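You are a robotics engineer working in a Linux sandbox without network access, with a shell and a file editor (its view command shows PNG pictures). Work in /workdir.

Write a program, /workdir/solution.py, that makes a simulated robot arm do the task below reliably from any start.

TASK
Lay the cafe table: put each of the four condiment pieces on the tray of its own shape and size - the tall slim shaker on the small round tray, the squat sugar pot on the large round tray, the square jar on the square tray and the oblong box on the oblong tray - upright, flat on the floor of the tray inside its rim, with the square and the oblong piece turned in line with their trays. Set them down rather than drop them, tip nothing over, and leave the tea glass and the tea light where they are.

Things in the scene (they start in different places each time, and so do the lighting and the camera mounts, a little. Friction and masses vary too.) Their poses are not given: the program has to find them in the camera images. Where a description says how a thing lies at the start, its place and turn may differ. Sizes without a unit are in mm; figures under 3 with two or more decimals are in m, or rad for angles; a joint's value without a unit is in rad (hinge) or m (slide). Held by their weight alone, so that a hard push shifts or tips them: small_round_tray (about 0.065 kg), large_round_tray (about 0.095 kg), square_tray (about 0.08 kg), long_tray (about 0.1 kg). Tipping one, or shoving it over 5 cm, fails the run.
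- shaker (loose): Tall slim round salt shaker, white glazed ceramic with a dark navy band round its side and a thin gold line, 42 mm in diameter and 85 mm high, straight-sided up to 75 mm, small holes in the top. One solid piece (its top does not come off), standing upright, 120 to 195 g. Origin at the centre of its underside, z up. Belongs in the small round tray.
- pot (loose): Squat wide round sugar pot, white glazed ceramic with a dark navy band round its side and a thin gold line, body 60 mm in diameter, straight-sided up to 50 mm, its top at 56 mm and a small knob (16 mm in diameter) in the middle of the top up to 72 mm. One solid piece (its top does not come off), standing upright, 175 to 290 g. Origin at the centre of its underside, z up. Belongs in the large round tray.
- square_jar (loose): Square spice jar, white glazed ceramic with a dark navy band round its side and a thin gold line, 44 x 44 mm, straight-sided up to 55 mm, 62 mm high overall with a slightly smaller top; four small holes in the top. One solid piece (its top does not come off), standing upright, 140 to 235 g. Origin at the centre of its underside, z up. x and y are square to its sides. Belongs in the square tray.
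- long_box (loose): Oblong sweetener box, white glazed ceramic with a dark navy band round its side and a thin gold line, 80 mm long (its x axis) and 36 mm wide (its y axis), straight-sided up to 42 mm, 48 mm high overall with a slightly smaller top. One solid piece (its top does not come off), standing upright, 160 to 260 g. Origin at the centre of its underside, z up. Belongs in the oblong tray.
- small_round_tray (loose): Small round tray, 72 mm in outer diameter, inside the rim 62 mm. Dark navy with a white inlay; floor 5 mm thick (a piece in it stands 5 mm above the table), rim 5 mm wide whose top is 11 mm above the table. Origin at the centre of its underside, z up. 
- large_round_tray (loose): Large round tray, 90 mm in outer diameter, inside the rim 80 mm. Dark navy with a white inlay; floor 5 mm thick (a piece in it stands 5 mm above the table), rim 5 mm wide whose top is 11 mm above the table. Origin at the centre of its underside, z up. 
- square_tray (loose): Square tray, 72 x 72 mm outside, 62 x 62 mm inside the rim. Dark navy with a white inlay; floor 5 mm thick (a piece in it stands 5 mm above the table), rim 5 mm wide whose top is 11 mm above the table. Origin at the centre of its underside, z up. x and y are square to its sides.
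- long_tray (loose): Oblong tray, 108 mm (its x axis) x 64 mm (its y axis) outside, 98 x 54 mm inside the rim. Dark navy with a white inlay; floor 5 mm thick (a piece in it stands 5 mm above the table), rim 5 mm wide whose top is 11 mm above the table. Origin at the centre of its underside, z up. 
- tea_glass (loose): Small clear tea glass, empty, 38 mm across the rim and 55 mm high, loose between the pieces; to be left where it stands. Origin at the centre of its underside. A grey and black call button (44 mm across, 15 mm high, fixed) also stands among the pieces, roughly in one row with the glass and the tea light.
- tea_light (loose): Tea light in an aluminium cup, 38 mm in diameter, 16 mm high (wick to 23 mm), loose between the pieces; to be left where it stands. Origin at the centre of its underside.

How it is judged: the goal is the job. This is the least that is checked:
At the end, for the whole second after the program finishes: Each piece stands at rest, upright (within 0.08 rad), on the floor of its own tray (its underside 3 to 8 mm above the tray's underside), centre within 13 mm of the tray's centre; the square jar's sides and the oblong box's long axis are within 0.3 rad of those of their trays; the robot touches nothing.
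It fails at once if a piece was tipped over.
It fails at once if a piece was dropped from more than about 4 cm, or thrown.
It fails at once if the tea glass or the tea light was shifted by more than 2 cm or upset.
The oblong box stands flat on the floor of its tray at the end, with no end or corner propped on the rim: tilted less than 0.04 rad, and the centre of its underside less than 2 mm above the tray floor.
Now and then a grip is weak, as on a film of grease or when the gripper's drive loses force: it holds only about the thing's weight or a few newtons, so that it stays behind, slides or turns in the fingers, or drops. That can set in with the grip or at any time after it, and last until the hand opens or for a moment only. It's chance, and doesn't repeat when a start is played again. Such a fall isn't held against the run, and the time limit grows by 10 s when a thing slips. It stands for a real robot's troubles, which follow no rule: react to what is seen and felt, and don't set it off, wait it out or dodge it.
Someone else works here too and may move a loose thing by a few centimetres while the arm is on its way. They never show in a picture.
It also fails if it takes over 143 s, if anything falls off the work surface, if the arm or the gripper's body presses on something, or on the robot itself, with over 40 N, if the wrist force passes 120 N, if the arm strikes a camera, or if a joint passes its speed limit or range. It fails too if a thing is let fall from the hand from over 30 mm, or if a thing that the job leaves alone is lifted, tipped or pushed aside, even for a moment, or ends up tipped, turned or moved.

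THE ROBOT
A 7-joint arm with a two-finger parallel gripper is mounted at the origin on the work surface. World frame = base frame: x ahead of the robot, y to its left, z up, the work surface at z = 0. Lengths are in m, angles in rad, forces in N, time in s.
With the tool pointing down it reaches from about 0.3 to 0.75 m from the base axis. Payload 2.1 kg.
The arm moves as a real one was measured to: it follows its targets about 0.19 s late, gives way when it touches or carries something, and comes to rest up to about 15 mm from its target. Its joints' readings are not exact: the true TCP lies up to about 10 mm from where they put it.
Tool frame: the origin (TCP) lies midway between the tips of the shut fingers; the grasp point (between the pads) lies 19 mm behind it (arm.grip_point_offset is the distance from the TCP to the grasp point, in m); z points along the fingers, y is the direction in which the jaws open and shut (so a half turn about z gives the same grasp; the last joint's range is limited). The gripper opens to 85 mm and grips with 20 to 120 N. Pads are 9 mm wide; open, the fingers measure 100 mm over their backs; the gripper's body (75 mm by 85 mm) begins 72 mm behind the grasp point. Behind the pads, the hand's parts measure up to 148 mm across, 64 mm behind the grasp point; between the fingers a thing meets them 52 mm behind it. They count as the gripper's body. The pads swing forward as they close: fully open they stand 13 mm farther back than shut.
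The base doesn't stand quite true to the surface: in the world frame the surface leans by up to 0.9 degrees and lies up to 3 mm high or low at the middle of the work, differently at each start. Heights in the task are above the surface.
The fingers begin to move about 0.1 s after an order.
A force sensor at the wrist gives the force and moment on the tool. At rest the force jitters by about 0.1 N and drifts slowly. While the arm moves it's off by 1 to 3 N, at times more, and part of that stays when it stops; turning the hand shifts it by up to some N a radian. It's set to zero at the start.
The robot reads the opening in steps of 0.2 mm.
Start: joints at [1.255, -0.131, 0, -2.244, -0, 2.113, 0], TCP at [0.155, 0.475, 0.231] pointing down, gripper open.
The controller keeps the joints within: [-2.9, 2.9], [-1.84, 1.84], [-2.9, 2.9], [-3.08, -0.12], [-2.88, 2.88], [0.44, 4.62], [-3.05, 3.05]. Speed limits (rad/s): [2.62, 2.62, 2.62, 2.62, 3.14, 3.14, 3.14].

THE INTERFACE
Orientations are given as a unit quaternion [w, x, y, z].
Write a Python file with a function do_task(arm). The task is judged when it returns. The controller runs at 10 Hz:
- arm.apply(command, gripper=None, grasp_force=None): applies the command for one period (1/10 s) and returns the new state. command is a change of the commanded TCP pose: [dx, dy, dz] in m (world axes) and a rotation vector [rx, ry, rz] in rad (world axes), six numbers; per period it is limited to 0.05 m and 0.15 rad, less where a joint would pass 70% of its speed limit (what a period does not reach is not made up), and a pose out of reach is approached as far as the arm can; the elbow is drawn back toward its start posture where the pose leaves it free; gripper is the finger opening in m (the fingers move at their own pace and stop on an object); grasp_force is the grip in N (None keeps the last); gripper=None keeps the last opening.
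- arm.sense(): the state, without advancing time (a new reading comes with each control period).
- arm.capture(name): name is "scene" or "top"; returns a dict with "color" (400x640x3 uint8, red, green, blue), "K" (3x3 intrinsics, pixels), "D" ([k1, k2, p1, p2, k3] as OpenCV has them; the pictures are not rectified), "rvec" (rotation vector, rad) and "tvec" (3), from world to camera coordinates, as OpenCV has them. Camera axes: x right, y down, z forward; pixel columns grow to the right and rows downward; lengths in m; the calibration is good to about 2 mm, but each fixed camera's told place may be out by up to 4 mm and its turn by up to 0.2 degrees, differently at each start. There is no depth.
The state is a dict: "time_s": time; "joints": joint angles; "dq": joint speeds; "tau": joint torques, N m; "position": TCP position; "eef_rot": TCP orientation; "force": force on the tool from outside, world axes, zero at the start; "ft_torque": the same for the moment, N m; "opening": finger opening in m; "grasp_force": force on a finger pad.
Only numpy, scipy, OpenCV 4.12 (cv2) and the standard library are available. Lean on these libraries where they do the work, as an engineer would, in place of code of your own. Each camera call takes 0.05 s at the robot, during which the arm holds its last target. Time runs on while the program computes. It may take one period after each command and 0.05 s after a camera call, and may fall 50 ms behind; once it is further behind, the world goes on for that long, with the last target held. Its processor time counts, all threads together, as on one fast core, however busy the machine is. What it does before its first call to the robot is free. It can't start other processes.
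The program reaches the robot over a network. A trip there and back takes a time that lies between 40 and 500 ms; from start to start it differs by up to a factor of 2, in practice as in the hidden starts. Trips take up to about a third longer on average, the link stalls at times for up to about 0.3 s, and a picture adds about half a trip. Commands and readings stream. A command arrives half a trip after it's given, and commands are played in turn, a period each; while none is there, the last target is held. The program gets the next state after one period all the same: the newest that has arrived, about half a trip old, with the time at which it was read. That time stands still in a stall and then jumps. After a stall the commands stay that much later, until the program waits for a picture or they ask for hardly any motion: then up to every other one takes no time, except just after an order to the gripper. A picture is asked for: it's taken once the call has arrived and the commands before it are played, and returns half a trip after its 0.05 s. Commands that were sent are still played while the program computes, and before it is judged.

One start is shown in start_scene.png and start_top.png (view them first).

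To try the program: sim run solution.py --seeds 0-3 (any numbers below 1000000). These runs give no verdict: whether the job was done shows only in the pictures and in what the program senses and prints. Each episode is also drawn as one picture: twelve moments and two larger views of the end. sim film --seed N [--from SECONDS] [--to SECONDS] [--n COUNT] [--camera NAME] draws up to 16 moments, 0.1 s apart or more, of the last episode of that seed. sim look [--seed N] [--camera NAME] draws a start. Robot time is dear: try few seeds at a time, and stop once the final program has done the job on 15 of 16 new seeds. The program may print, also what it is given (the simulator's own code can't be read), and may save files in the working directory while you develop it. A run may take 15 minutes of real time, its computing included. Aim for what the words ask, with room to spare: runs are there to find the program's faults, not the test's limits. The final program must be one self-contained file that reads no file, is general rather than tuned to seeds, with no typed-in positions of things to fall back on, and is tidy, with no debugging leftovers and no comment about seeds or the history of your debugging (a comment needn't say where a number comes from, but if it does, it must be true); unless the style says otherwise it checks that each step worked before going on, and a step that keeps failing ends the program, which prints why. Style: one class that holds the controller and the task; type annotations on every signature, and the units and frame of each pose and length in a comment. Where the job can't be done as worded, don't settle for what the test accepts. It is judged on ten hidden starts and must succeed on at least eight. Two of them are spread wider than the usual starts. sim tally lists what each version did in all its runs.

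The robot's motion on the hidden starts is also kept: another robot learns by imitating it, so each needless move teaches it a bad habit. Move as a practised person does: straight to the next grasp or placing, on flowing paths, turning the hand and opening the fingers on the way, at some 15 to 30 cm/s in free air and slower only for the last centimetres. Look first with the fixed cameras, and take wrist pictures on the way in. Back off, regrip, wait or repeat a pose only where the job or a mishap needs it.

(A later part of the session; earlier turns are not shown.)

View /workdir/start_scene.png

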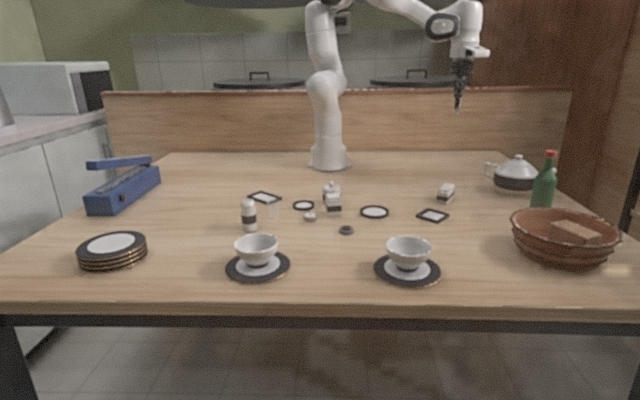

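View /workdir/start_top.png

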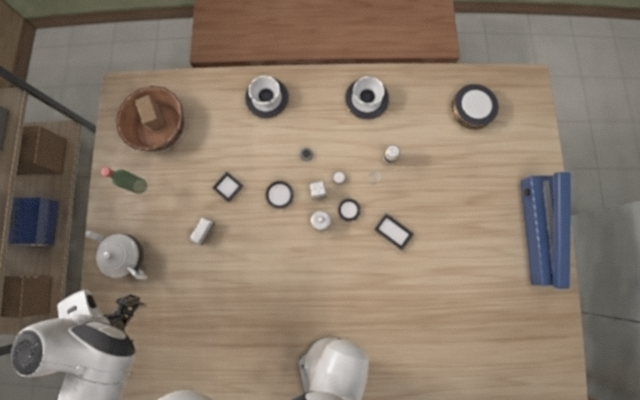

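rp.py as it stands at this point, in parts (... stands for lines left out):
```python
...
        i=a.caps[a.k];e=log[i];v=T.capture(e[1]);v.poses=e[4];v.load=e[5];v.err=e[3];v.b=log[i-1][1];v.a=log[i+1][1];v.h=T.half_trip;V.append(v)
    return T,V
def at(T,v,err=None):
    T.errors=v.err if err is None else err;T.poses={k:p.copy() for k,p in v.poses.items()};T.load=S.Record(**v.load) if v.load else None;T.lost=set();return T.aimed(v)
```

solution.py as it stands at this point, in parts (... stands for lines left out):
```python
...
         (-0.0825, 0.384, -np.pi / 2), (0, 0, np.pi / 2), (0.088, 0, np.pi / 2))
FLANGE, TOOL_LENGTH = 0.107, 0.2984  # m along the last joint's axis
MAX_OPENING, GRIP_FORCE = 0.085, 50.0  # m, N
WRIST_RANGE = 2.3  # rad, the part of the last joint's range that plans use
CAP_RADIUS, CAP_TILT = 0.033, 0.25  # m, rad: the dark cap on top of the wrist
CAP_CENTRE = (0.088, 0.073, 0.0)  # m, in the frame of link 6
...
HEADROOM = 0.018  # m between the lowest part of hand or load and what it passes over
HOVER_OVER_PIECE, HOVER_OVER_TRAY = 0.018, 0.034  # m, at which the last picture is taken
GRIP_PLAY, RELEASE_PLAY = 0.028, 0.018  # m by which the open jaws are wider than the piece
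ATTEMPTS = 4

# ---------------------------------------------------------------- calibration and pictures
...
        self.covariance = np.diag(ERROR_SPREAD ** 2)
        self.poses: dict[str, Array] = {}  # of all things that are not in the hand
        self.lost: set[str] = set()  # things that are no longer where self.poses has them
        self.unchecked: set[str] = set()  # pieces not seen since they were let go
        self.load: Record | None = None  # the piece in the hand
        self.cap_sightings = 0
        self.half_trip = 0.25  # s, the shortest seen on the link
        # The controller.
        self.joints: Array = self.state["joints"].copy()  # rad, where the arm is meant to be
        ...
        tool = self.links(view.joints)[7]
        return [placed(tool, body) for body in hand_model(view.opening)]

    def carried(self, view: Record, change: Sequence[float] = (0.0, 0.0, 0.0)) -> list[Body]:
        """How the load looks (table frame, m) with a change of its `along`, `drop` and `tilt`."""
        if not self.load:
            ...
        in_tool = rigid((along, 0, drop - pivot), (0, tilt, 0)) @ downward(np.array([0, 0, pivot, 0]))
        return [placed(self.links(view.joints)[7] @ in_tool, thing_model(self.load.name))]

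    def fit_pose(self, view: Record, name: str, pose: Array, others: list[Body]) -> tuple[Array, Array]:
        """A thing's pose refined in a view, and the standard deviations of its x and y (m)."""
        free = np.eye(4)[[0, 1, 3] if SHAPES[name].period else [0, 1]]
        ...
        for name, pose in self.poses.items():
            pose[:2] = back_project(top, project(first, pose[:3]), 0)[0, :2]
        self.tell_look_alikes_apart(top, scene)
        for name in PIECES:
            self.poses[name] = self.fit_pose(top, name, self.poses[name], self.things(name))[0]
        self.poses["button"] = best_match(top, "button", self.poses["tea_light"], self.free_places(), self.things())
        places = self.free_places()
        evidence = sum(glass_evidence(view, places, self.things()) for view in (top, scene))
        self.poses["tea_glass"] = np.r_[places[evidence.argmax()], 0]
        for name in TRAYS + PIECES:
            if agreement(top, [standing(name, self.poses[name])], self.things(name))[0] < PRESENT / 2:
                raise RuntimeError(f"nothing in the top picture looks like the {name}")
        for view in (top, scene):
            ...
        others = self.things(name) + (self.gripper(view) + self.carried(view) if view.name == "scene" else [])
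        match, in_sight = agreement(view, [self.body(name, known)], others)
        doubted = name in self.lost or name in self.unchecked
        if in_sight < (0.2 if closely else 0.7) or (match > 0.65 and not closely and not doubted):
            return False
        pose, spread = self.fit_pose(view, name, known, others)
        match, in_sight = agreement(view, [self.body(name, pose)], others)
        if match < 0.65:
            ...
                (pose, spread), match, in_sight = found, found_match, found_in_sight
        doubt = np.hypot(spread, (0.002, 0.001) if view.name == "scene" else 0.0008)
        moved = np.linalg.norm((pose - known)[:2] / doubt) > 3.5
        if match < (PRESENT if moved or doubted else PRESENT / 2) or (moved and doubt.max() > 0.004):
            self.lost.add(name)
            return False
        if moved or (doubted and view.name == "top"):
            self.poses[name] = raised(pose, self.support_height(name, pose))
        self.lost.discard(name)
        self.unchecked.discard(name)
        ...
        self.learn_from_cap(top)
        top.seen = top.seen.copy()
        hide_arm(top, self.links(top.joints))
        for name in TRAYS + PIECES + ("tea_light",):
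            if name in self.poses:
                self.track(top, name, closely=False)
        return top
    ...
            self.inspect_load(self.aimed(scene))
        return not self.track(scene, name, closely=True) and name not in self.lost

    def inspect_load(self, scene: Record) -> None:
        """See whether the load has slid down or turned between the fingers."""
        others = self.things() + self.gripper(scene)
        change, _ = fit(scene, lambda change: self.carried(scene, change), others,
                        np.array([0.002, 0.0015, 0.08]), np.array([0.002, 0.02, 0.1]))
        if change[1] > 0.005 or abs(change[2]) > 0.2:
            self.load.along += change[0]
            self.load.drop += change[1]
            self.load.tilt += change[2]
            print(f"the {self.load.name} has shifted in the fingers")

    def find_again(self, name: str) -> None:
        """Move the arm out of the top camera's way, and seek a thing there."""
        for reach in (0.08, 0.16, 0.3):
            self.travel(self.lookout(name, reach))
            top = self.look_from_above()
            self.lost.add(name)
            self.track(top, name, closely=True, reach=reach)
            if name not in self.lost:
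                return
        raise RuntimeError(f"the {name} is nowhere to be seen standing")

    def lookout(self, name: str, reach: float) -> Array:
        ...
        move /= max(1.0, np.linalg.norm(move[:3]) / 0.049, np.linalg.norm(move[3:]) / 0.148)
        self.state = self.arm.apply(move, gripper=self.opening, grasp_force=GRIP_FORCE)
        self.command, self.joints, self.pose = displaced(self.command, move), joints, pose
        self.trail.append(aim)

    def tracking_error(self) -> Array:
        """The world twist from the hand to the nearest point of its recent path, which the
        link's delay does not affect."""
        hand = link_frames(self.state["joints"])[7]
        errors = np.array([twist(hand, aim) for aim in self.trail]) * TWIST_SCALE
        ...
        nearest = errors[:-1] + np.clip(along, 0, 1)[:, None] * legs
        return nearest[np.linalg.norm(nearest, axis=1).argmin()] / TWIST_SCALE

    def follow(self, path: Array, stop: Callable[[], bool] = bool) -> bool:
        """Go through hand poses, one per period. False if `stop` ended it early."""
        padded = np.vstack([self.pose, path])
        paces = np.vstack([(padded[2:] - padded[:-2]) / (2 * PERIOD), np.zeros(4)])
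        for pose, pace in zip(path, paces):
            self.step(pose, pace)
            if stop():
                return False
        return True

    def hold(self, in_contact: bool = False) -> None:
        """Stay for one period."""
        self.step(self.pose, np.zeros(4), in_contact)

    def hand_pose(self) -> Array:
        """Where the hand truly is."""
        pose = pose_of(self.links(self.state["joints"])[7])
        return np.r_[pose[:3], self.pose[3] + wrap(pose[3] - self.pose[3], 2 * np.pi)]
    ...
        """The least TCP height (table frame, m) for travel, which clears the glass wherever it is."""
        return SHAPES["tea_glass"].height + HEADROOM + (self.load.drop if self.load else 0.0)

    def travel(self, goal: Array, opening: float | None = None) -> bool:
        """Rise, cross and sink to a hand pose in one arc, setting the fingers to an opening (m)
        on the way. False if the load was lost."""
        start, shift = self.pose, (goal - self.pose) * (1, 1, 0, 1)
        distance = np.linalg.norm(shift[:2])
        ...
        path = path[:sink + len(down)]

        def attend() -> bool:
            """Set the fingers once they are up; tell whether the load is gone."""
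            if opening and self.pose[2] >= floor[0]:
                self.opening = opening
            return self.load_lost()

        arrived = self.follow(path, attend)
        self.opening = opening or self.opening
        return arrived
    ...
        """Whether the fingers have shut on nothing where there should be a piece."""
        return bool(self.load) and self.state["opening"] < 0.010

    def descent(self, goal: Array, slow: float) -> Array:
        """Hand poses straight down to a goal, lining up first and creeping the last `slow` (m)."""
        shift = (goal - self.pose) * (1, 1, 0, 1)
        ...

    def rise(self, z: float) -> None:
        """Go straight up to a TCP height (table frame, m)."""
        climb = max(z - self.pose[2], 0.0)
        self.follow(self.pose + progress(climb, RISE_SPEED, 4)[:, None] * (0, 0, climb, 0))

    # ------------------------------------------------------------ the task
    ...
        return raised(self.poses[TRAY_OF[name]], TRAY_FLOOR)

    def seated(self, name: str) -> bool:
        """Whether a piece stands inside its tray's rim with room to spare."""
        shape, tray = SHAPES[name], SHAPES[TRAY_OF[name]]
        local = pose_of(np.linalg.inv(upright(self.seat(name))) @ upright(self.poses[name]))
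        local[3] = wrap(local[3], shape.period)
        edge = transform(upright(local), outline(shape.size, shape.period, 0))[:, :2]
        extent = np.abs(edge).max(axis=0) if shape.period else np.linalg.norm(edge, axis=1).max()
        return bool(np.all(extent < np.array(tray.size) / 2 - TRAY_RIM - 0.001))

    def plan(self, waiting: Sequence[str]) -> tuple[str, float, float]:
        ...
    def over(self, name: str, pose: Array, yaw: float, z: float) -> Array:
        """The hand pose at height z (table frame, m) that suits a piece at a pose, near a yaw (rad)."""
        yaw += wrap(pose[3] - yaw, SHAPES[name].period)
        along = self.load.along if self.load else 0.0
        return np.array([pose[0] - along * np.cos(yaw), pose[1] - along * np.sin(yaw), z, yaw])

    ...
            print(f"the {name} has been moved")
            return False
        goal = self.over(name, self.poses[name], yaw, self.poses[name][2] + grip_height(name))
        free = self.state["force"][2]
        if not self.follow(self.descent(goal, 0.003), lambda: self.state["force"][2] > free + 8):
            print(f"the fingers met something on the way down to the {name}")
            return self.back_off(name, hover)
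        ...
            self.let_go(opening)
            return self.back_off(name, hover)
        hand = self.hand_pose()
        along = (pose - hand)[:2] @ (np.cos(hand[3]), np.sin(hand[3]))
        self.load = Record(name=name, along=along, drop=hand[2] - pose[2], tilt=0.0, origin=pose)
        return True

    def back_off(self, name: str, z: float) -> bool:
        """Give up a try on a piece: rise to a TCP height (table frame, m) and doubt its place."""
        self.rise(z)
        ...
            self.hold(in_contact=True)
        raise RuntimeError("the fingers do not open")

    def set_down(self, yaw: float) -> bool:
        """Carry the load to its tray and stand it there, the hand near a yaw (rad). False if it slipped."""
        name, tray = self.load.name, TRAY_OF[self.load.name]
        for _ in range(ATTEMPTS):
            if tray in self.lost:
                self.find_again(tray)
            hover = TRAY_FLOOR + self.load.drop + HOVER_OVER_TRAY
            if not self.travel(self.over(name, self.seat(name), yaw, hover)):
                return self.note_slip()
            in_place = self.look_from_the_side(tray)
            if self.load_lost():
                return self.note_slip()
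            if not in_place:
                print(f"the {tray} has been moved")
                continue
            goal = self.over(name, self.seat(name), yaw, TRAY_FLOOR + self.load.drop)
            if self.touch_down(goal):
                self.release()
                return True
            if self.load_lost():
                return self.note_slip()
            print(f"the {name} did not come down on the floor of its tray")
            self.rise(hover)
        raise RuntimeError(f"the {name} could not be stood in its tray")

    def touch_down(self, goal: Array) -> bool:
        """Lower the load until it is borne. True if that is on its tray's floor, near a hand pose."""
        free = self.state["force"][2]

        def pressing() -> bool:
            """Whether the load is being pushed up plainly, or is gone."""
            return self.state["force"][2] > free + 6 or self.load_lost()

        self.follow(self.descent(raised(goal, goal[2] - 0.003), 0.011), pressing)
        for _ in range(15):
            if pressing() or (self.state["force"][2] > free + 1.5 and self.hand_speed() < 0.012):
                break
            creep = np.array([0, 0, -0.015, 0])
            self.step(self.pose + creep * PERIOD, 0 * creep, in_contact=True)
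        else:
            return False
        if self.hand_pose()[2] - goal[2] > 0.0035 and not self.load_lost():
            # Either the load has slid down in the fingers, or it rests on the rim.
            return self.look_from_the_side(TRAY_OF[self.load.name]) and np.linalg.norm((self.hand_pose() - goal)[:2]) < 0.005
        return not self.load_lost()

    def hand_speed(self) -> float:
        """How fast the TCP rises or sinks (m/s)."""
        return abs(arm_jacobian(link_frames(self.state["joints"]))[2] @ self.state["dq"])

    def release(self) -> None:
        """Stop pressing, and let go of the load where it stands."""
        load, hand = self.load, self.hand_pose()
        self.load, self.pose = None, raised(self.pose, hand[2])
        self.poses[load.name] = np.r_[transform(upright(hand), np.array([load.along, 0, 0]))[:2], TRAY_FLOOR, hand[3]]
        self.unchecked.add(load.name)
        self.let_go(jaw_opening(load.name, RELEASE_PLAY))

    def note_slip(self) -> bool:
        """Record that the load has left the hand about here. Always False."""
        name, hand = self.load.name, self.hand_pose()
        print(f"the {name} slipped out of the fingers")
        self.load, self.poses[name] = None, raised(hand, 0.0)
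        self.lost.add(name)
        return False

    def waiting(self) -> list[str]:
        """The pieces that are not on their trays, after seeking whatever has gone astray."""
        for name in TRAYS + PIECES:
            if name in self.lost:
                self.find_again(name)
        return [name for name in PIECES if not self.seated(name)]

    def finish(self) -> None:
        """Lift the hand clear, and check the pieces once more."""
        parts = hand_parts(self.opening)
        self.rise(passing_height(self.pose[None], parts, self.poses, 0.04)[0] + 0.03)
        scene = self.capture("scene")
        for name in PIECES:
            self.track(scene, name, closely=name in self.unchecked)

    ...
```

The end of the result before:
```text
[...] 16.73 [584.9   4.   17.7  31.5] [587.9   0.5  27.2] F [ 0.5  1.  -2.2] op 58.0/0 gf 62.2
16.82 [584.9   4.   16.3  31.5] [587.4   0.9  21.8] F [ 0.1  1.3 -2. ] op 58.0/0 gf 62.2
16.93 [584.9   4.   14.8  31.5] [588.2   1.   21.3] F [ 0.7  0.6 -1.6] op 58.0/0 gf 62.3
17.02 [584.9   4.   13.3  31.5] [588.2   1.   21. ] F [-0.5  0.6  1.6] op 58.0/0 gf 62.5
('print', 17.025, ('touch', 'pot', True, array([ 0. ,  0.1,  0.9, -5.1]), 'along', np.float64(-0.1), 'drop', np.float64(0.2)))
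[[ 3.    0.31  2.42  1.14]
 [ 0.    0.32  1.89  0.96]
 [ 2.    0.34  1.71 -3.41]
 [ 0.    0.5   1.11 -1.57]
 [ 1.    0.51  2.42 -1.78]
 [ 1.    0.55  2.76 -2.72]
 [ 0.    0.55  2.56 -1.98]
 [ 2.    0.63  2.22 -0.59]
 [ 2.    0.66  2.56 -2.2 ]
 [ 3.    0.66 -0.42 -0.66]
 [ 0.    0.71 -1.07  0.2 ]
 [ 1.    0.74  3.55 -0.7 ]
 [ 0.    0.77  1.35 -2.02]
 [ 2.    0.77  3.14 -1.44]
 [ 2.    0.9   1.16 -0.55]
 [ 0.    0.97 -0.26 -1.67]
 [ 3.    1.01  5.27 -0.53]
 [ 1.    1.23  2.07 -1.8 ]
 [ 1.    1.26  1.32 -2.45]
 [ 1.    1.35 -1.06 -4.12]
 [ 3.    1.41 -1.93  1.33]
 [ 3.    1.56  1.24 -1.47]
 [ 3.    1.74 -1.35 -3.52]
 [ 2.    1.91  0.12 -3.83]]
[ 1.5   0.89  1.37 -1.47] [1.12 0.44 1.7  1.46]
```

```bash
cd /workdir; python - <<'E'
s=open('solution.py').read()
def rep(a,b):
    global s
    assert s.count(a)==1,(a,s.count(a)); s=s.replace(a,b)
def between(a,b,new):
    global s
    i=s.index(a);j=s.index(b,i);s=s[:i]+new+s[j:]
rep("WRIST_RANGE =","JAW_MIDDLE = -0.002  # m, tool frame: the y at which the jaws centre a piece\nWRIST_RANGE =")
rep("ATTEMPTS = 4","LONGEST_SLIDE = 0.03  # m that a piece can slide down and still be held\nATTEMPTS = 4")
between("    def carried(","    def fit_pose",'''    def carried(self, view: Record, in_tool: Array | None = None) -> list[Body]:
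        """How the load looks (table frame, m), at its known or a given frame in the tool frame."""
        if not self.load:
            return []
        in_tool = self.load.frame if in_tool is None else in_tool
        return [placed(self.links(view.joints)[7] @ in_tool, thing_model(self.load.name))]

''')
between("    def inspect_load","    def find_again",'''    def inspect_load(self, scene: Record) -> None:
        """See whether the load has slid down or turned between the fingers."""
        load, shape = self.load, SHAPES[self.load.name]
        pads = np.array([0, 0, (shape.tips - shape.wall) / 2])  # m, tool frame: middle of the contact

        def slipped(change: Array) -> Array:
            """The load's frame in the tool frame after a slide (m) and a turn (rad) about the pads."""
            return rigid(pads + (0, 0, change[0]), (0, change[1], 0)) @ rigid(-pads) @ load.gripped

        others = self.things() + self.gripper(scene)
        starts = [np.array([slide, 0.0]) for slide in np.arange(0, LONGEST_SLIDE, 0.008)]
        start = max(starts, key=lambda start: agreement(scene, self.carried(scene, slipped(start)), others)[0])
        change, _ = fit(scene, lambda change: self.carried(scene, slipped(start + change)), others,
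                        np.array([0.0015, 0.08]), np.array([0.02, 0.1]))
        slide, turn = start + change
        if slide > (0.001 if load.weak_readings else 0.005) or abs(turn) > 0.2:
            print(f"the {load.name} has shifted in the fingers")
            load.frame = slipped(np.array([max(slide, 0.0), turn if abs(turn) > 0.2 else 0.0]))
            load.drop = transform(load.frame, outline(shape.size, shape.period, 0))[:, 2].max()

''')
rep('''        """Move the arm out of the top camera's way, and seek a thing there."""
''','''        """Seek a thing from the side; failing that, from above with the arm out of the way."""
        self.track(self.capture("scene"), name, closely=True)
''')
rep('''        for reach in (0.08, 0.16, 0.3):
            self.travel(self.lookout(name, reach))
            top = self.look_from_above()
            self.lost.add(name)
            self.track(top, name, closely=True, reach=reach)
            if name not in self.lost:
                return
        raise RuntimeError(f"the {name} is nowhere to be seen standing")
''','''        for reach in (0.08, 0.16, 0.3):
            if name in self.lost:
                self.travel(self.lookout(name, reach))
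                self.track(self.look_from_above(), name, closely=True, reach=reach)
        if name in self.lost:
            raise RuntimeError(f"the {name} is nowhere to be seen standing")
''')
rep('''        if in_sight < (0.2 if closely else 0.7) or (match > 0.65 and not closely and not doubted):
            return False
''','''        if name not in self.lost and (in_sight < (0.2 if closely else 0.7)
                                      or (match > 0.65 and not closely and not doubted)):
            return False
''')
rep('''        if match < (PRESENT if moved or doubted else PRESENT / 2) or (moved and doubt.max() > 0.004):
            self.lost.add(name)
            return False
        if moved or (doubted and view.name == "top"):
''','''        moved |= abs(wrap(pose[3] - known[3], SHAPES[name].period)) > 0.3
        adopt = moved or name in self.lost or (doubted and view.name == "top")
        if match < (PRESENT if adopt else PRESENT / 2) or (adopt and doubt.max() > 0.004):
            (self.lost if closely else self.unchecked).add(name)
            return False
        if adopt:
''')
rep("# pieces not seen since they were let go","# things let go or missed, and not seen since")
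rep('''        for name in TRAYS + PIECES + ("tea_light",):
            if name in self.poses:''','''        for name in TRAYS + PIECES + ("tea_light",):
            if name in self.poses and name not in self.lost:''')
rep("        self.trail.append(aim)\n","""        self.trail.append(aim)
        if self.load:
            weak = self.state["grasp_force"] < 0.85 * self.load.force
            self.load.weak_readings = self.load.weak_readings + 1 if weak else min(self.load.weak_readings, 1)
""")
between("    def follow(","    def hold(",'''    def follow(self, path: Array, stop: Callable[[], bool] = bool) -> bool:
        """Go through hand poses, one per period. False if `stop` ended it early."""
        padded = np.vstack([self.pose, path])
        paces = np.vstack([(padded[2:] - padded[:-2]) / (2 * PERIOD), np.zeros(4)])
        for pose, pace in zip(path, paces):
            self.step(pose, pace)
            if stop():
                # Stop rising or sinking at once, and brake a level move over two periods.
                level = pace * (1, 1, 0, 1)
                if np.linalg.norm(level[:2]) > 0.1:
                    self.step(self.pose + 0.6 * PERIOD * level, 0.4 * level)
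                    self.step(self.pose + 0.2 * PERIOD * level, 0 * level)
                return False
        return True

''')
rep('''    def travel(self, goal: Array, opening: float | None = None) -> bool:
        """Rise, cross and sink to a hand pose in one arc, setting the fingers to an opening (m)
        on the way. False if the load was lost."""''','''    def travel(self, goal: Array, opening: float | None = None, stop: Callable[[], bool] = bool) -> bool:
        """Rise, cross and sink to a hand pose in one arc, setting the fingers to an opening (m)
        on the way. False if `stop` ended it early."""''')
rep('''"""Set the fingers once they are up; tell whether the load is gone."""''','''"""Set the fingers once they are up; tell whether to stop."""''')
rep("            return self.load_lost()\n\n        arrived","            return stop()\n\n        arrived")
rep("    def descent(",'''    def grip_failing(self) -> bool:
        """Whether the load is gone, or the pads' force has been low for more than a moment."""
        return self.load_lost() or self.load.weak_readings >= 2

    def descent(''')
rep("extent < np.array(tray.size) / 2 - TRAY_RIM - 0.001","extent < np.array(tray.size) / 2 - TRAY_RIM")
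rep("inside its tray's rim with room to spare","inside its tray's rim")
between("        along = self.load.along if","    def take(",'''        in_tool = self.load.frame[:3, 3] if self.load else np.array([0, JAW_MIDDLE, 0])
        return np.r_[pose[:2] - transform(downward(np.array([0, 0, 0, yaw])), in_tool)[:2], z, yaw]

''')
between("        along = (pose - hand)","    def back_off",'''        along, _, drop = transform(np.linalg.inv(downward(hand)), pose[:3])
        frame = downward(np.array([along, JAW_MIDDLE, drop, 0]))
        # gripped, frame: the piece in the tool frame when taken and now; drop: how far (m) it
        # reaches below the TCP; force: on the pads (N) while the grip is sound.
        self.load = Record(name=name, gripped=frame, frame=frame, drop=drop, origin=pose,
                           force=min(self.state["grasp_force"], GRIP_FORCE), weak_readings=0)
        return True

''')
between("    def set_down(","    def hand_speed",'''    def set_down(self, yaw: float) -> bool:
        """Carry the load to its tray and stand it there, the hand near a yaw (rad). False if it slipped."""
        name, tray = self.load.name, TRAY_OF[self.load.name]
        for _ in range(ATTEMPTS):
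            if tray in self.lost:
                self.find_again(tray)
            hover = self.over(name, self.seat(name), yaw, TRAY_FLOOR + self.load.drop + HOVER_OVER_TRAY)
            arrived = self.travel(hover, stop=self.grip_failing)
            if not arrived and not self.load_lost():
                if np.linalg.norm((hover - self.pose)[:2]) > 0.08:
                    return self.put_aside()
                self.travel(raised(hover, hover[2] + LONGEST_SLIDE / 2), stop=self.load_lost)
            if self.load_lost():
                return self.note_loss()
            if not self.look_from_the_side(tray):
                print(f"the {tray} has been moved")
                continue
            goal = self.over(name, self.seat(name), yaw, TRAY_FLOOR + self.load.drop)
            borne = self.touch_down(goal, 0.016 if self.load.weak_readings else 0.008)
            if self.load_lost():
                return self.note_loss()
            if borne and self.on_tray_floor(goal):
                self.release()
                return True
            print(f"the {name} did not come down on the floor of its tray")
            self.rise(hover[2])
        raise RuntimeError(f"the {name} could not be stood in its tray")

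    def put_aside(self) -> bool:
        """Stand a slipping load on the nearest free spot, to take it afresh. Always False."""
        load = self.load
        print(f"the grip on the {load.name} is weak")
        spots = np.array([np.r_[place[:2], load.drop, self.pose[3]] for place in
                          grid(self.pose[:2] - 0.12, self.pose[:2] + 0.12, 0.015) if in_work_area(place)]
                         + [self.over(load.name, load.origin, self.pose[3], load.origin[2] + load.drop)])
        parts = hand_parts(jaw_opening(load.name, GRIP_PLAY), load)
        costs = np.linalg.norm((spots - self.pose)[:, :2], axis=1)
        costs[:-1] += 0.02 + crowding(spots[:-1], parts, self.poses)
        goal = spots[costs.argmin()]
        if costs.min() > 0.02:
            self.travel(raised(goal, self.pose[2]), stop=self.load_lost)
        if not self.load_lost():
            self.touch_down(goal, min(LONGEST_SLIDE, max(self.pose[2] - goal[2] - 0.005, 0.0)))
        if self.load_lost():
            return self.note_loss()
        self.release()
        return False

    def touch_down(self, goal: Array, slow: float) -> bool:
        """Lower the load toward a hand pose, creeping the last `slow` (m). True once it is borne."""
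        free = min(self.state["force"][2], self.unloaded - SHAPES[self.load.name].weight / 2)

        def pressing() -> bool:
            """Whether the load is plainly being pushed up, or is gone."""
            return self.state["force"][2] > free + 6 or self.load_lost()

        self.follow(self.descent(raised(goal, goal[2] - 0.003), slow + 0.003), pressing)
        lowest = TRAY_FLOOR + self.load.gripped[2, 3] - 0.012
        while not pressing() and (self.state["force"][2] < free + 1.5 or self.hand_speed() > 0.012):
            if self.pose[2] < lowest - 0.012 or self.hand_pose()[2] < lowest:
                # Only a load that slides up between weak fingers lets the hand get this low.
                return self.load.weak_readings > 0
            self.step(raised(self.pose, self.pose[2] - 0.0015), np.zeros(4), in_contact=True)
        return True

    def on_tray_floor(self, goal: Array) -> bool:
        """Whether the load, meant for a hand pose, has met its tray's floor and not the rim."""
        if self.hand_pose()[2] - goal[2] < 0.0035:
            return True
        # It stopped early: either it has slid down in the fingers, or it is over the rim.
        name = self.load.name
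        in_place = self.look_from_the_side(TRAY_OF[name])
        miss = self.hand_pose() - self.over(name, self.seat(name), goal[3], goal[2])
        return in_place and bool(np.linalg.norm(miss[:2]) < 0.006)

''')
between("        self.poses[load.name] = np.r_[transform(upright(hand)","        self.unchecked.add(load.name)",'''        pose = np.r_[transform(downward(hand), load.frame[:3, 3]), hand[3]]
        self.poses[load.name] = raised(pose, self.support_height(load.name, pose))
''')
rep("def note_slip","def note_loss")
rep('''        self.load, self.poses[name] = None, raised(hand, 0.0)
''','''        self.load, self.poses[name] = None, raised(hand, self.support_height(name, hand))
        self.rise(self.cruise_height() + 0.02)
''')
rep('''        free = self.state["force"][2]
        if not self.follow(self.descent(goal, 0.003), lambda: self.state["force"][2] > free + 8):''','''        self.unloaded = self.state["force"][2]
        if not self.follow(self.descent(goal, 0.003), lambda: self.state["force"][2] > self.unloaded + 8):''')
rep("        self.cap_sightings = 0\n","        self.unloaded = 0.0  # N, the upward force read with an empty hand\n        self.cap_sightings = 0\n")
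rep("        for name in PIECES:\n            self.track(scene, name, closely=name in self.unchecked)","        for name in TRAYS + PIECES:\n            self.track(scene, name, closely=name in self.unchecked)")
rep('''        climb = max(z - self.pose[2], 0.0)
        self.follow(self.pose + progress(climb, RISE_SPEED, 4)[:, None] * (0, 0, climb, 0))''','''        climb = z - self.pose[2]
        if climb > 0:
            self.follow(self.pose + progress(climb, RISE_SPEED, 4)[:, None] * (0, 0, climb, 0))''')
open('solution.py','w').write(s)
r=open('rp.py').read()
r=r.replace("T.load=S.Record(**v.load) if v.load else None;","T.load=mkload(v.load);T.unchecked=set();")
r+='''
def mkload(l):
    if not l: return None
    if 'frame' in l: return S.Record(**l)
    f=S.downward(np.array([l['along'],S.JAW_MIDDLE,l['drop'],0]));return S.Record(name=l['name'],frame=f,gripped=f,drop=l['drop'],weak_readings=0)
'''
open('rp.py','w').write(r)
r=open('rec.txt').read()
r=r.replace("def touch(goal): k=td(goal)","def touch(goal,sl): k=td(goal,sl)").replace("T.load.along","T.load.frame[0,3]")
open('rec.txt','w').write(r)
E
cat > tt.py <<'E'
from rp import *
from multiprocessing import Pool
import time
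def one(f):
    T,V=load(f);O=[];rs=np.random.RandomState(0);log=[]
    for k,v in enumerate(V[:-1]):
        if v.name!='scene': continue
        w=at(T,v,V[-1].err);h=S.pose_of(T.links(v.joints)[7])
        n=S.TRAY_OF[v.load['name']] if v.load else min([p for p in S.PIECES if p in v.poses],key=lambda p:np.linalg.norm((v.poses[p]-h)[:2]))
        true=v.poses[n];oth=T.things(n)+T.gripper(w)+T.carried(w);a=S.agreement(w,[T.body(n,true)],oth);p,sd=T.fit_pose(w,n,true,oth)
        t=time.process_time()
        if T.load: T.inspect_load(w)
        m=T.track(w,n,True);t=time.process_time()-t;res=[]
        if m or T.lost: res.append('FALSE'+str(m))
        for j in range(6):
            w=at(T,v,V[-1].err);an=rs.rand()*6.28;d=rs.uniform(.015,.045);T.poses[n]=true+[d*np.cos(an),d*np.sin(an),0,rs.randn()*.3*(S.SHAPES[n].period>0)];k0=T.poses[n].copy()
            m=T.track(w,n,True);e=(T.poses[n]-true);ey=S.wrap(e[3],S.SHAPES[n].period)
            res.append('lost' if T.lost else 'MISSED%.0f'%(d*1e3) if not m else 'ok' if np.linalg.norm(e[:2])<.005 and abs(ey)<.15 else 'OFF(%.0f,%.0f,%.2f)'%(*e[:2]*1e3,ey))
        O.append((f[-8:-4],k,n,np.round(a,2),((p-true)[:2]*1e3).round(1),(sd*1e3).round(1),round(t,2),res))
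    return O
if __name__=='__main__':
    R=sum(Pool(4).map(one,sorted(glob.glob(sys.argv[1]))),[])
    for r in R:
        if set(r[-1])!={'ok'} or r[3][0]<.5: print(*r)
    print(len(R),np.mean([r[4] for r in R],0),np.std([r[4] for r in R],0),np.mean([r[6] for r in R]))
E
OPENBLAS_NUM_THREADS=1 python tt.py '*/run_*.pkl'
```

```text
2723 0 long_box [0.88 1.  ] [-2.6 -4.3] [1.4 1.1] 0.02 ['OFF(-3,-5,-0.04)', 'ok', 'OFF(-2,-5,-0.03)', 'OFF(-6,-16,-0.21)', 'OFF(-3,-5,-0.03)', 'OFF(-2,-5,-0.03)']
2723 7 large_round_tray [1.07 0.72] [4.1 1.4] [0.6 0.6] 0.04 ['ok', 'OFF(4,3,0.00)', 'ok', 'ok', 'ok', 'ok']
2723 11 shaker [1. 1.] [ 0.6 -1.1] [1.  0.5] 0.01 ['ok', 'ok', 'ok', 'ok', 'OFF(16,5,0.00)', 'ok']
2723 13 small_round_tray [1.22 0.32] [2.2 1.2] [1.1 0.7] 0.05 ['MISSED15', 'ok', 'ok', 'ok', 'ok', 'MISSED27']
2723 15 square_jar [0.7  0.73] [ 0.2 -0.1] [1.6 1.2] 0.02 ['ok', 'ok', 'OFF(0,1,0.69)', 'OFF(2,2,-0.22)', 'ok', 'OFF(2,3,-0.17)']
2723 19 square_jar [1.01 0.8 ] [-0.1  3.6] [1.1 0.6] 0.02 ['ok', 'ok', 'ok', 'ok', 'OFF(-2,7,-0.40)', 'OFF(-2,7,-0.40)']
2894 0 pot [0.69 0.99] [ 1.7 -0.3] [1.  0.6] 0.01 ['ok', 'ok', 'ok', 'ok', 'ok', 'OFF(7,-2,0.00)']
2894 5 square_jar [0.95 1.  ] [-2.6 -1.4] [1.4 0.8] 0.02 ['OFF(-4,1,-0.36)', 'OFF(-2,-2,-0.24)', 'OFF(-3,-1,-0.21)', 'ok', 'ok', 'ok']
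2894 13 long_box [0.95 1.  ] [-4.6  0.6] [1.3 0.8] 0.02 ['ok', 'ok', 'OFF(-4,1,0.31)', 'OFF(-5,1,-0.26)', 'ok', 'OFF(-4,4,0.39)']
2894 17 long_box [0.44 0.8 ] [-2.9 -1.8] [0.8 0.8] 0.07 ['ok', 'ok', 'OFF(-3,-4,0.02)', 'ok', 'ok', 'OFF(-1,13,0.03)']
3001 0 square_jar [0.66 1.  ] [-1.5  1.1] [1.3 0.7] 0.02 ['OFF(-1,1,0.32)', 'ok', 'ok', 'OFF(-3,-4,0.72)', 'ok', 'OFF(7,-0,0.20)']
3001 13 long_box [0.7  0.82] [-1.9 -1.6] [1.4 0.6] 0.02 ['ok', 'ok', 'OFF(6,-1,0.07)', 'ok', 'ok', 'ok']
3001 18 long_tray [0.89 0.38] [0.9 0.3] [0.7 0.6] 0.05 ['ok', 'ok', 'ok', 'ok', 'ok', 'OFF(3,18,-0.09)']
3001 20 long_box [0.43 0.75] [-1.8  2.4] [0.9 0.7] 0.07 ['ok', 'ok', 'OFF(2,2,0.35)', 'ok', 'ok', 'ok']
2525 4 pot [1.04 1.  ] [-0.2  0.1] [1.2 0.7] 0.01 ['ok', 'ok', 'ok', 'ok', 'OFF(11,6,0.00)', 'ok']
2525 16 long_box [1.1  0.75] [-1.2  1. ] [0.9 0.7] 0.02 ['ok', 'ok', 'ok', 'OFF(-0,-6,0.13)', 'ok', 'OFF(-3,3,-0.18)']
2525 18 long_tray [1.19 1.  ] [1.  0.3] [0.6 0.5] 0.05 ['ok', 'ok', 'OFF(3,-16,-0.04)', 'ok', 'ok', 'ok']
2605 3 square_tray [1.44 1.  ] [ 0.8 -0.7] [0.4 0.4] 0.04 ['ok', 'OFF(-5,2,-0.16)', 'ok', 'ok', 'ok', 'ok']
2605 13 long_box [1.36 1.  ] [0.8 0.6] [0.8 0.4] 0.02 ['ok', 'ok', 'OFF(26,4,-0.04)', 'OFF(27,4,-0.05)', 'ok', 'ok']
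2605 15 long_tray [1.32 1.  ] [0.5 0.2] [0.4 0.3] 0.04 ['OFF(1,-2,0.22)', 'OFF(-3,-6,0.05)', 'ok', 'OFF(-5,-1,0.13)', 'ok', 'ok']
2605 17 long_box [0.92 0.86] [0.6 4.9] [0.6 0.5] 0.03 ['FALSETrue', 'ok', 'ok', 'ok', 'ok', 'ok', 'ok']
2959 0 long_box [1.24 0.99] [-1.9  1.4] [1.2 0.6] 0.02 ['ok', 'OFF(1,5,0.46)', 'ok', 'OFF(8,-4,-0.58)', 'OFF(-5,-2,0.03)', 'ok']
2959 5 square_jar [1.32 1.  ] [-0.1  0.9] [0.9 0.5] 0.02 ['OFF(-1,3,-0.31)', 'OFF(-1,-5,-0.62)', 'OFF(-1,2,-0.33)', 'ok', 'ok', 'ok']
2959 11 small_round_tray [1.4 1. ] [1.5 0.1] [0.5 0.4] 0.03 ['ok', 'OFF(2,-8,0.00)', 'ok', 'OFF(1,6,0.00)', 'OFF(-2,6,0.00)', 'ok']
2959 18 pot [1.28 0.8 ] [-1.   2.4] [1.  0.5] 0.02 ['OFF(1,-11,0.00)', 'ok', 'ok', 'ok', 'ok', 'ok']
2677 0 long_box [0.4  0.77] [-2.2  3.7] [2.  0.9] 0.04 ['lost', 'lost', 'lost', 'lost', 'lost', 'lost']
2677 5 shaker [0.31 1.  ] [0.8 0.1] [1.4 0.6] 0.03 ['lost', 'lost', 'lost', 'lost', 'lost', 'lost']
2677 13 square_jar [0.69 1.  ] [ 3.3 -0.4] [1.  0.6] 0.02 ['ok', 'ok', 'ok', 'ok', 'ok', 'OFF(3,1,0.24)']
2677 15 square_tray [0.97 1.  ] [ 1.9 -0.1] [0.4 0.3] 0.04 ['ok', 'ok', 'ok', 'ok', 'ok', 'OFF(6,2,-0.25)']
2677 17 square_jar [0.23 0.76] [ 1.4 -0.3] [1.1 0.7] 0.06 ['FALSEFalse', 'ok', 'OFF(1,-5,0.08)', 'ok', 'lost', 'lost', 'ok']
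2670 0 long_box [1.15 1.  ] [-0.9  3.4] [1.1 0.6] 0.02 ['ok', 'ok', 'ok', 'ok', 'ok', 'MISSED39']
2670 3 long_tray [1.2  0.42] [ 1.5 -0.9] [0.8 0.7] 0.05 ['ok', 'MISSED43', 'ok', 'ok', 'OFF(-5,5,0.58)', 'OFF(-3,1,0.41)']
2670 9 square_jar [0.9  0.56] [3.6 1.3] [1.5 0.7] 0.02 ['ok', 'ok', 'ok', 'ok', 'OFF(3,2,-0.36)', 'OFF(3,1,-0.26)']
2670 11 square_tray [1.24 1.  ] [ 1.  -0.4] [0.6 0.4] 0.04 ['ok', 'OFF(4,-9,0.00)', 'ok', 'OFF(-0,0,0.63)', 'ok', 'ok']
2670 13 long_box [0.85 0.71] [3.4 0.8] [1.4 0.9] 0.02 ['OFF(5,2,-0.04)', 'ok', 'OFF(6,3,-0.04)', 'OFF(6,2,-0.06)', 'ok', 'OFF(5,2,-0.04)']
2670 15 long_tray [0.93 0.38] [ 2.1 -1. ] [1.  0.9] 0.05 ['ok', 'ok', 'ok', 'ok', 'MISSED43', 'MISSED40']
2670 17 pot [1.15 1.  ] [ 2.  -0.2] [0.6 0.4] 0.02 ['ok', 'ok', 'OFF(-0,-6,0.00)', 'ok', 'ok', 'ok']
2579 9 long_box [0.54 0.86] [0.4 1.6] [1.  0.8] 0.04 ['ok', 'ok', 'ok', 'ok', 'OFF(0,3,-0.17)', 'ok']
2579 11 long_tray [1.07 1.  ] [2.2 0.6] [0.5 0.4] 0.04 ['ok', 'ok', 'ok', 'OFF(6,6,0.26)', 'ok', 'ok']
2579 17 pot [0.63 0.7 ] [1.6 4.7] [1.3 0.9] 0.02 ['FALSETrue', 'OFF(2,6,0.00)', 'OFF(2,6,0.00)', 'OFF(3,-5,0.00)', 'ok', 'OFF(2,5,0.00)', 'ok']
2616 0 long_box [1.13 1.  ] [-0.9  3. ] [0.8 0.8] 0.02 ['OFF(0,9,-0.03)', 'ok', 'ok', 'ok', 'ok', 'ok']
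2616 12 small_round_tray [1.32 0.77] [2.6 1.1] [0.7 0.4] 0.04 ['ok', 'ok', 'ok', 'ok', 'OFF(6,-1,0.00)', 'ok']
2616 14 square_jar [1.03 1.  ] [1.7 1.7] [0.7 0.5] 0.01 ['ok', 'ok', 'ok', 'OFF(1,4,-0.32)', 'OFF(1,-2,0.70)', 'OFF(1,5,-0.41)']
2616 16 square_tray [1.4 1. ] [1.  0.1] [0.6 0.4] 0.06 ['OFF(1,1,0.76)', 'ok', 'ok', 'ok', 'ok', 'ok']
2616 17 square_tray [1.4  0.49] [-1.4  1. ] [1.1 0.7] 0.05 ['ok', 'ok', 'ok', 'ok', 'ok', 'OFF(-2,5,0.50)']
2616 19 square_jar [1.12 0.77] [-4.2  1. ] [1.1 0.6] 0.02 ['ok', 'ok', 'ok', 'OFF(-5,-3,0.35)', 'ok', 'OFF(-4,3,0.74)']
2634 5 square_jar [0.58 1.  ] [-2.2 -3.8] [1.7 0.9] 0.04 ['OFF(-5,-2,0.16)', 'OFF(-2,-6,0.25)', 'ok', 'OFF(-2,-4,-0.58)', 'ok', 'ok']
2634 9 long_box [0.43 0.91] [2.  0.4] [1.4 0.6] 0.05 ['lost', 'lost', 'lost', 'lost', 'lost', 'lost']
2634 11 long_tray [1. 1.] [ 2.7 -0.2] [0.4 0.4] 0.05 ['ok', 'OFF(-4,-6,0.05)', 'ok', 'OFF(5,6,0.23)', 'ok', 'ok']
2634 13 pot [0.43 0.81] [-0.8  1.3] [1.5 0.8] 0.03 ['lost', 'lost', 'lost', 'lost', 'lost', 'lost']
2634 17 pot [0.51 0.72] [-0.3  1.4] [1.2 0.7] 0.03 ['ok', 'ok', 'ok', 'ok', 'ok', 'OFF(4,8,0.00)']
2590 0 shaker [0.61 1.  ] [17.5 -8.8] [1.5 0.6] 0.02 ['FALSETrue', 'OFF(18,-9,0.00)', 'OFF(17,-9,0.00)', 'OFF(18,-9,0.00)', 'OFF(18,-9,0.00)', 'OFF(20,-10,0.00)', 'OFF(17,-9,0.00)']
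2590 7 pot [1.05 1.  ] [ 0.1 -0. ] [1.  0.6] 0.01 ['ok', 'ok', 'ok', 'ok', 'OFF(11,5,0.00)', 'ok']
2590 11 square_jar [0.94 1.  ] [ 0.  -1.4] [1.3 0.8] 0.02 ['OFF(1,-2,-0.43)', 'OFF(0,-3,-0.53)', 'OFF(0,-2,0.29)', 'ok', 'ok', 'OFF(-1,-0,0.33)']
2590 13 square_tray [1.25 1.  ] [1.3 0.5] [0.6 0.5] 0.04 ['OFF(2,2,0.35)', 'ok', 'ok', 'ok', 'ok', 'ok']
2590 17 long_tray [1.23 0.5 ] [ 1.5 -0.4] [0.7 0.5] 0.04 ['ok', 'ok', 'MISSED33', 'ok', 'ok', 'ok']
2590 19 long_box [0.79 0.82] [0.8 5.1] [0.8 0.5] 0.03 ['FALSETrue', 'OFF(1,10,0.33)', 'OFF(1,5,0.03)', 'ok', 'OFF(2,6,0.41)', 'ok', 'OFF(9,12,0.44)']
2416 5 square_jar [0.41 1.  ] [1.9 0.1] [1.  0.6] 0.04 ['lost', 'lost', 'lost', 'lost', 'lost', 'lost']
2416 9 shaker [0.37 1.  ] [ 1.7 -2.6] [1.5 0.6] 0.03 ['lost', 'lost', 'lost', 'lost', 'lost', 'lost']
2416 17 pot [0.66 0.74] [-1.3 -1.7] [1.  0.6] 0.02 ['OFF(1,-7,0.00)', 'ok', 'ok', 'ok', 'ok', 'ok']
3018 0 square_jar [0.39 1.  ] [1.3 1.6] [1.2 0.6] 0.05 ['lost', 'lost', 'lost', 'lost', 'lost', 'lost']
3018 13 long_box [1.05 0.8 ] [2.2 0.1] [1.1 0.6] 0.02 ['ok', 'ok', 'ok', 'ok', 'ok', 'OFF(7,0,0.12)']
3018 17 long_box [-0.12  0.77] [-4.7 -3.5] [1.3 0.9] 0.05 ['FALSEFalse', 'OFF(-3,-4,0.09)', 'ok', 'OFF(0,-6,-0.20)', 'lost', 'lost', 'OFF(-3,-2,0.20)']
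133 [0.51 0.04] [2.33 1.68] 0.033383458646616536
```

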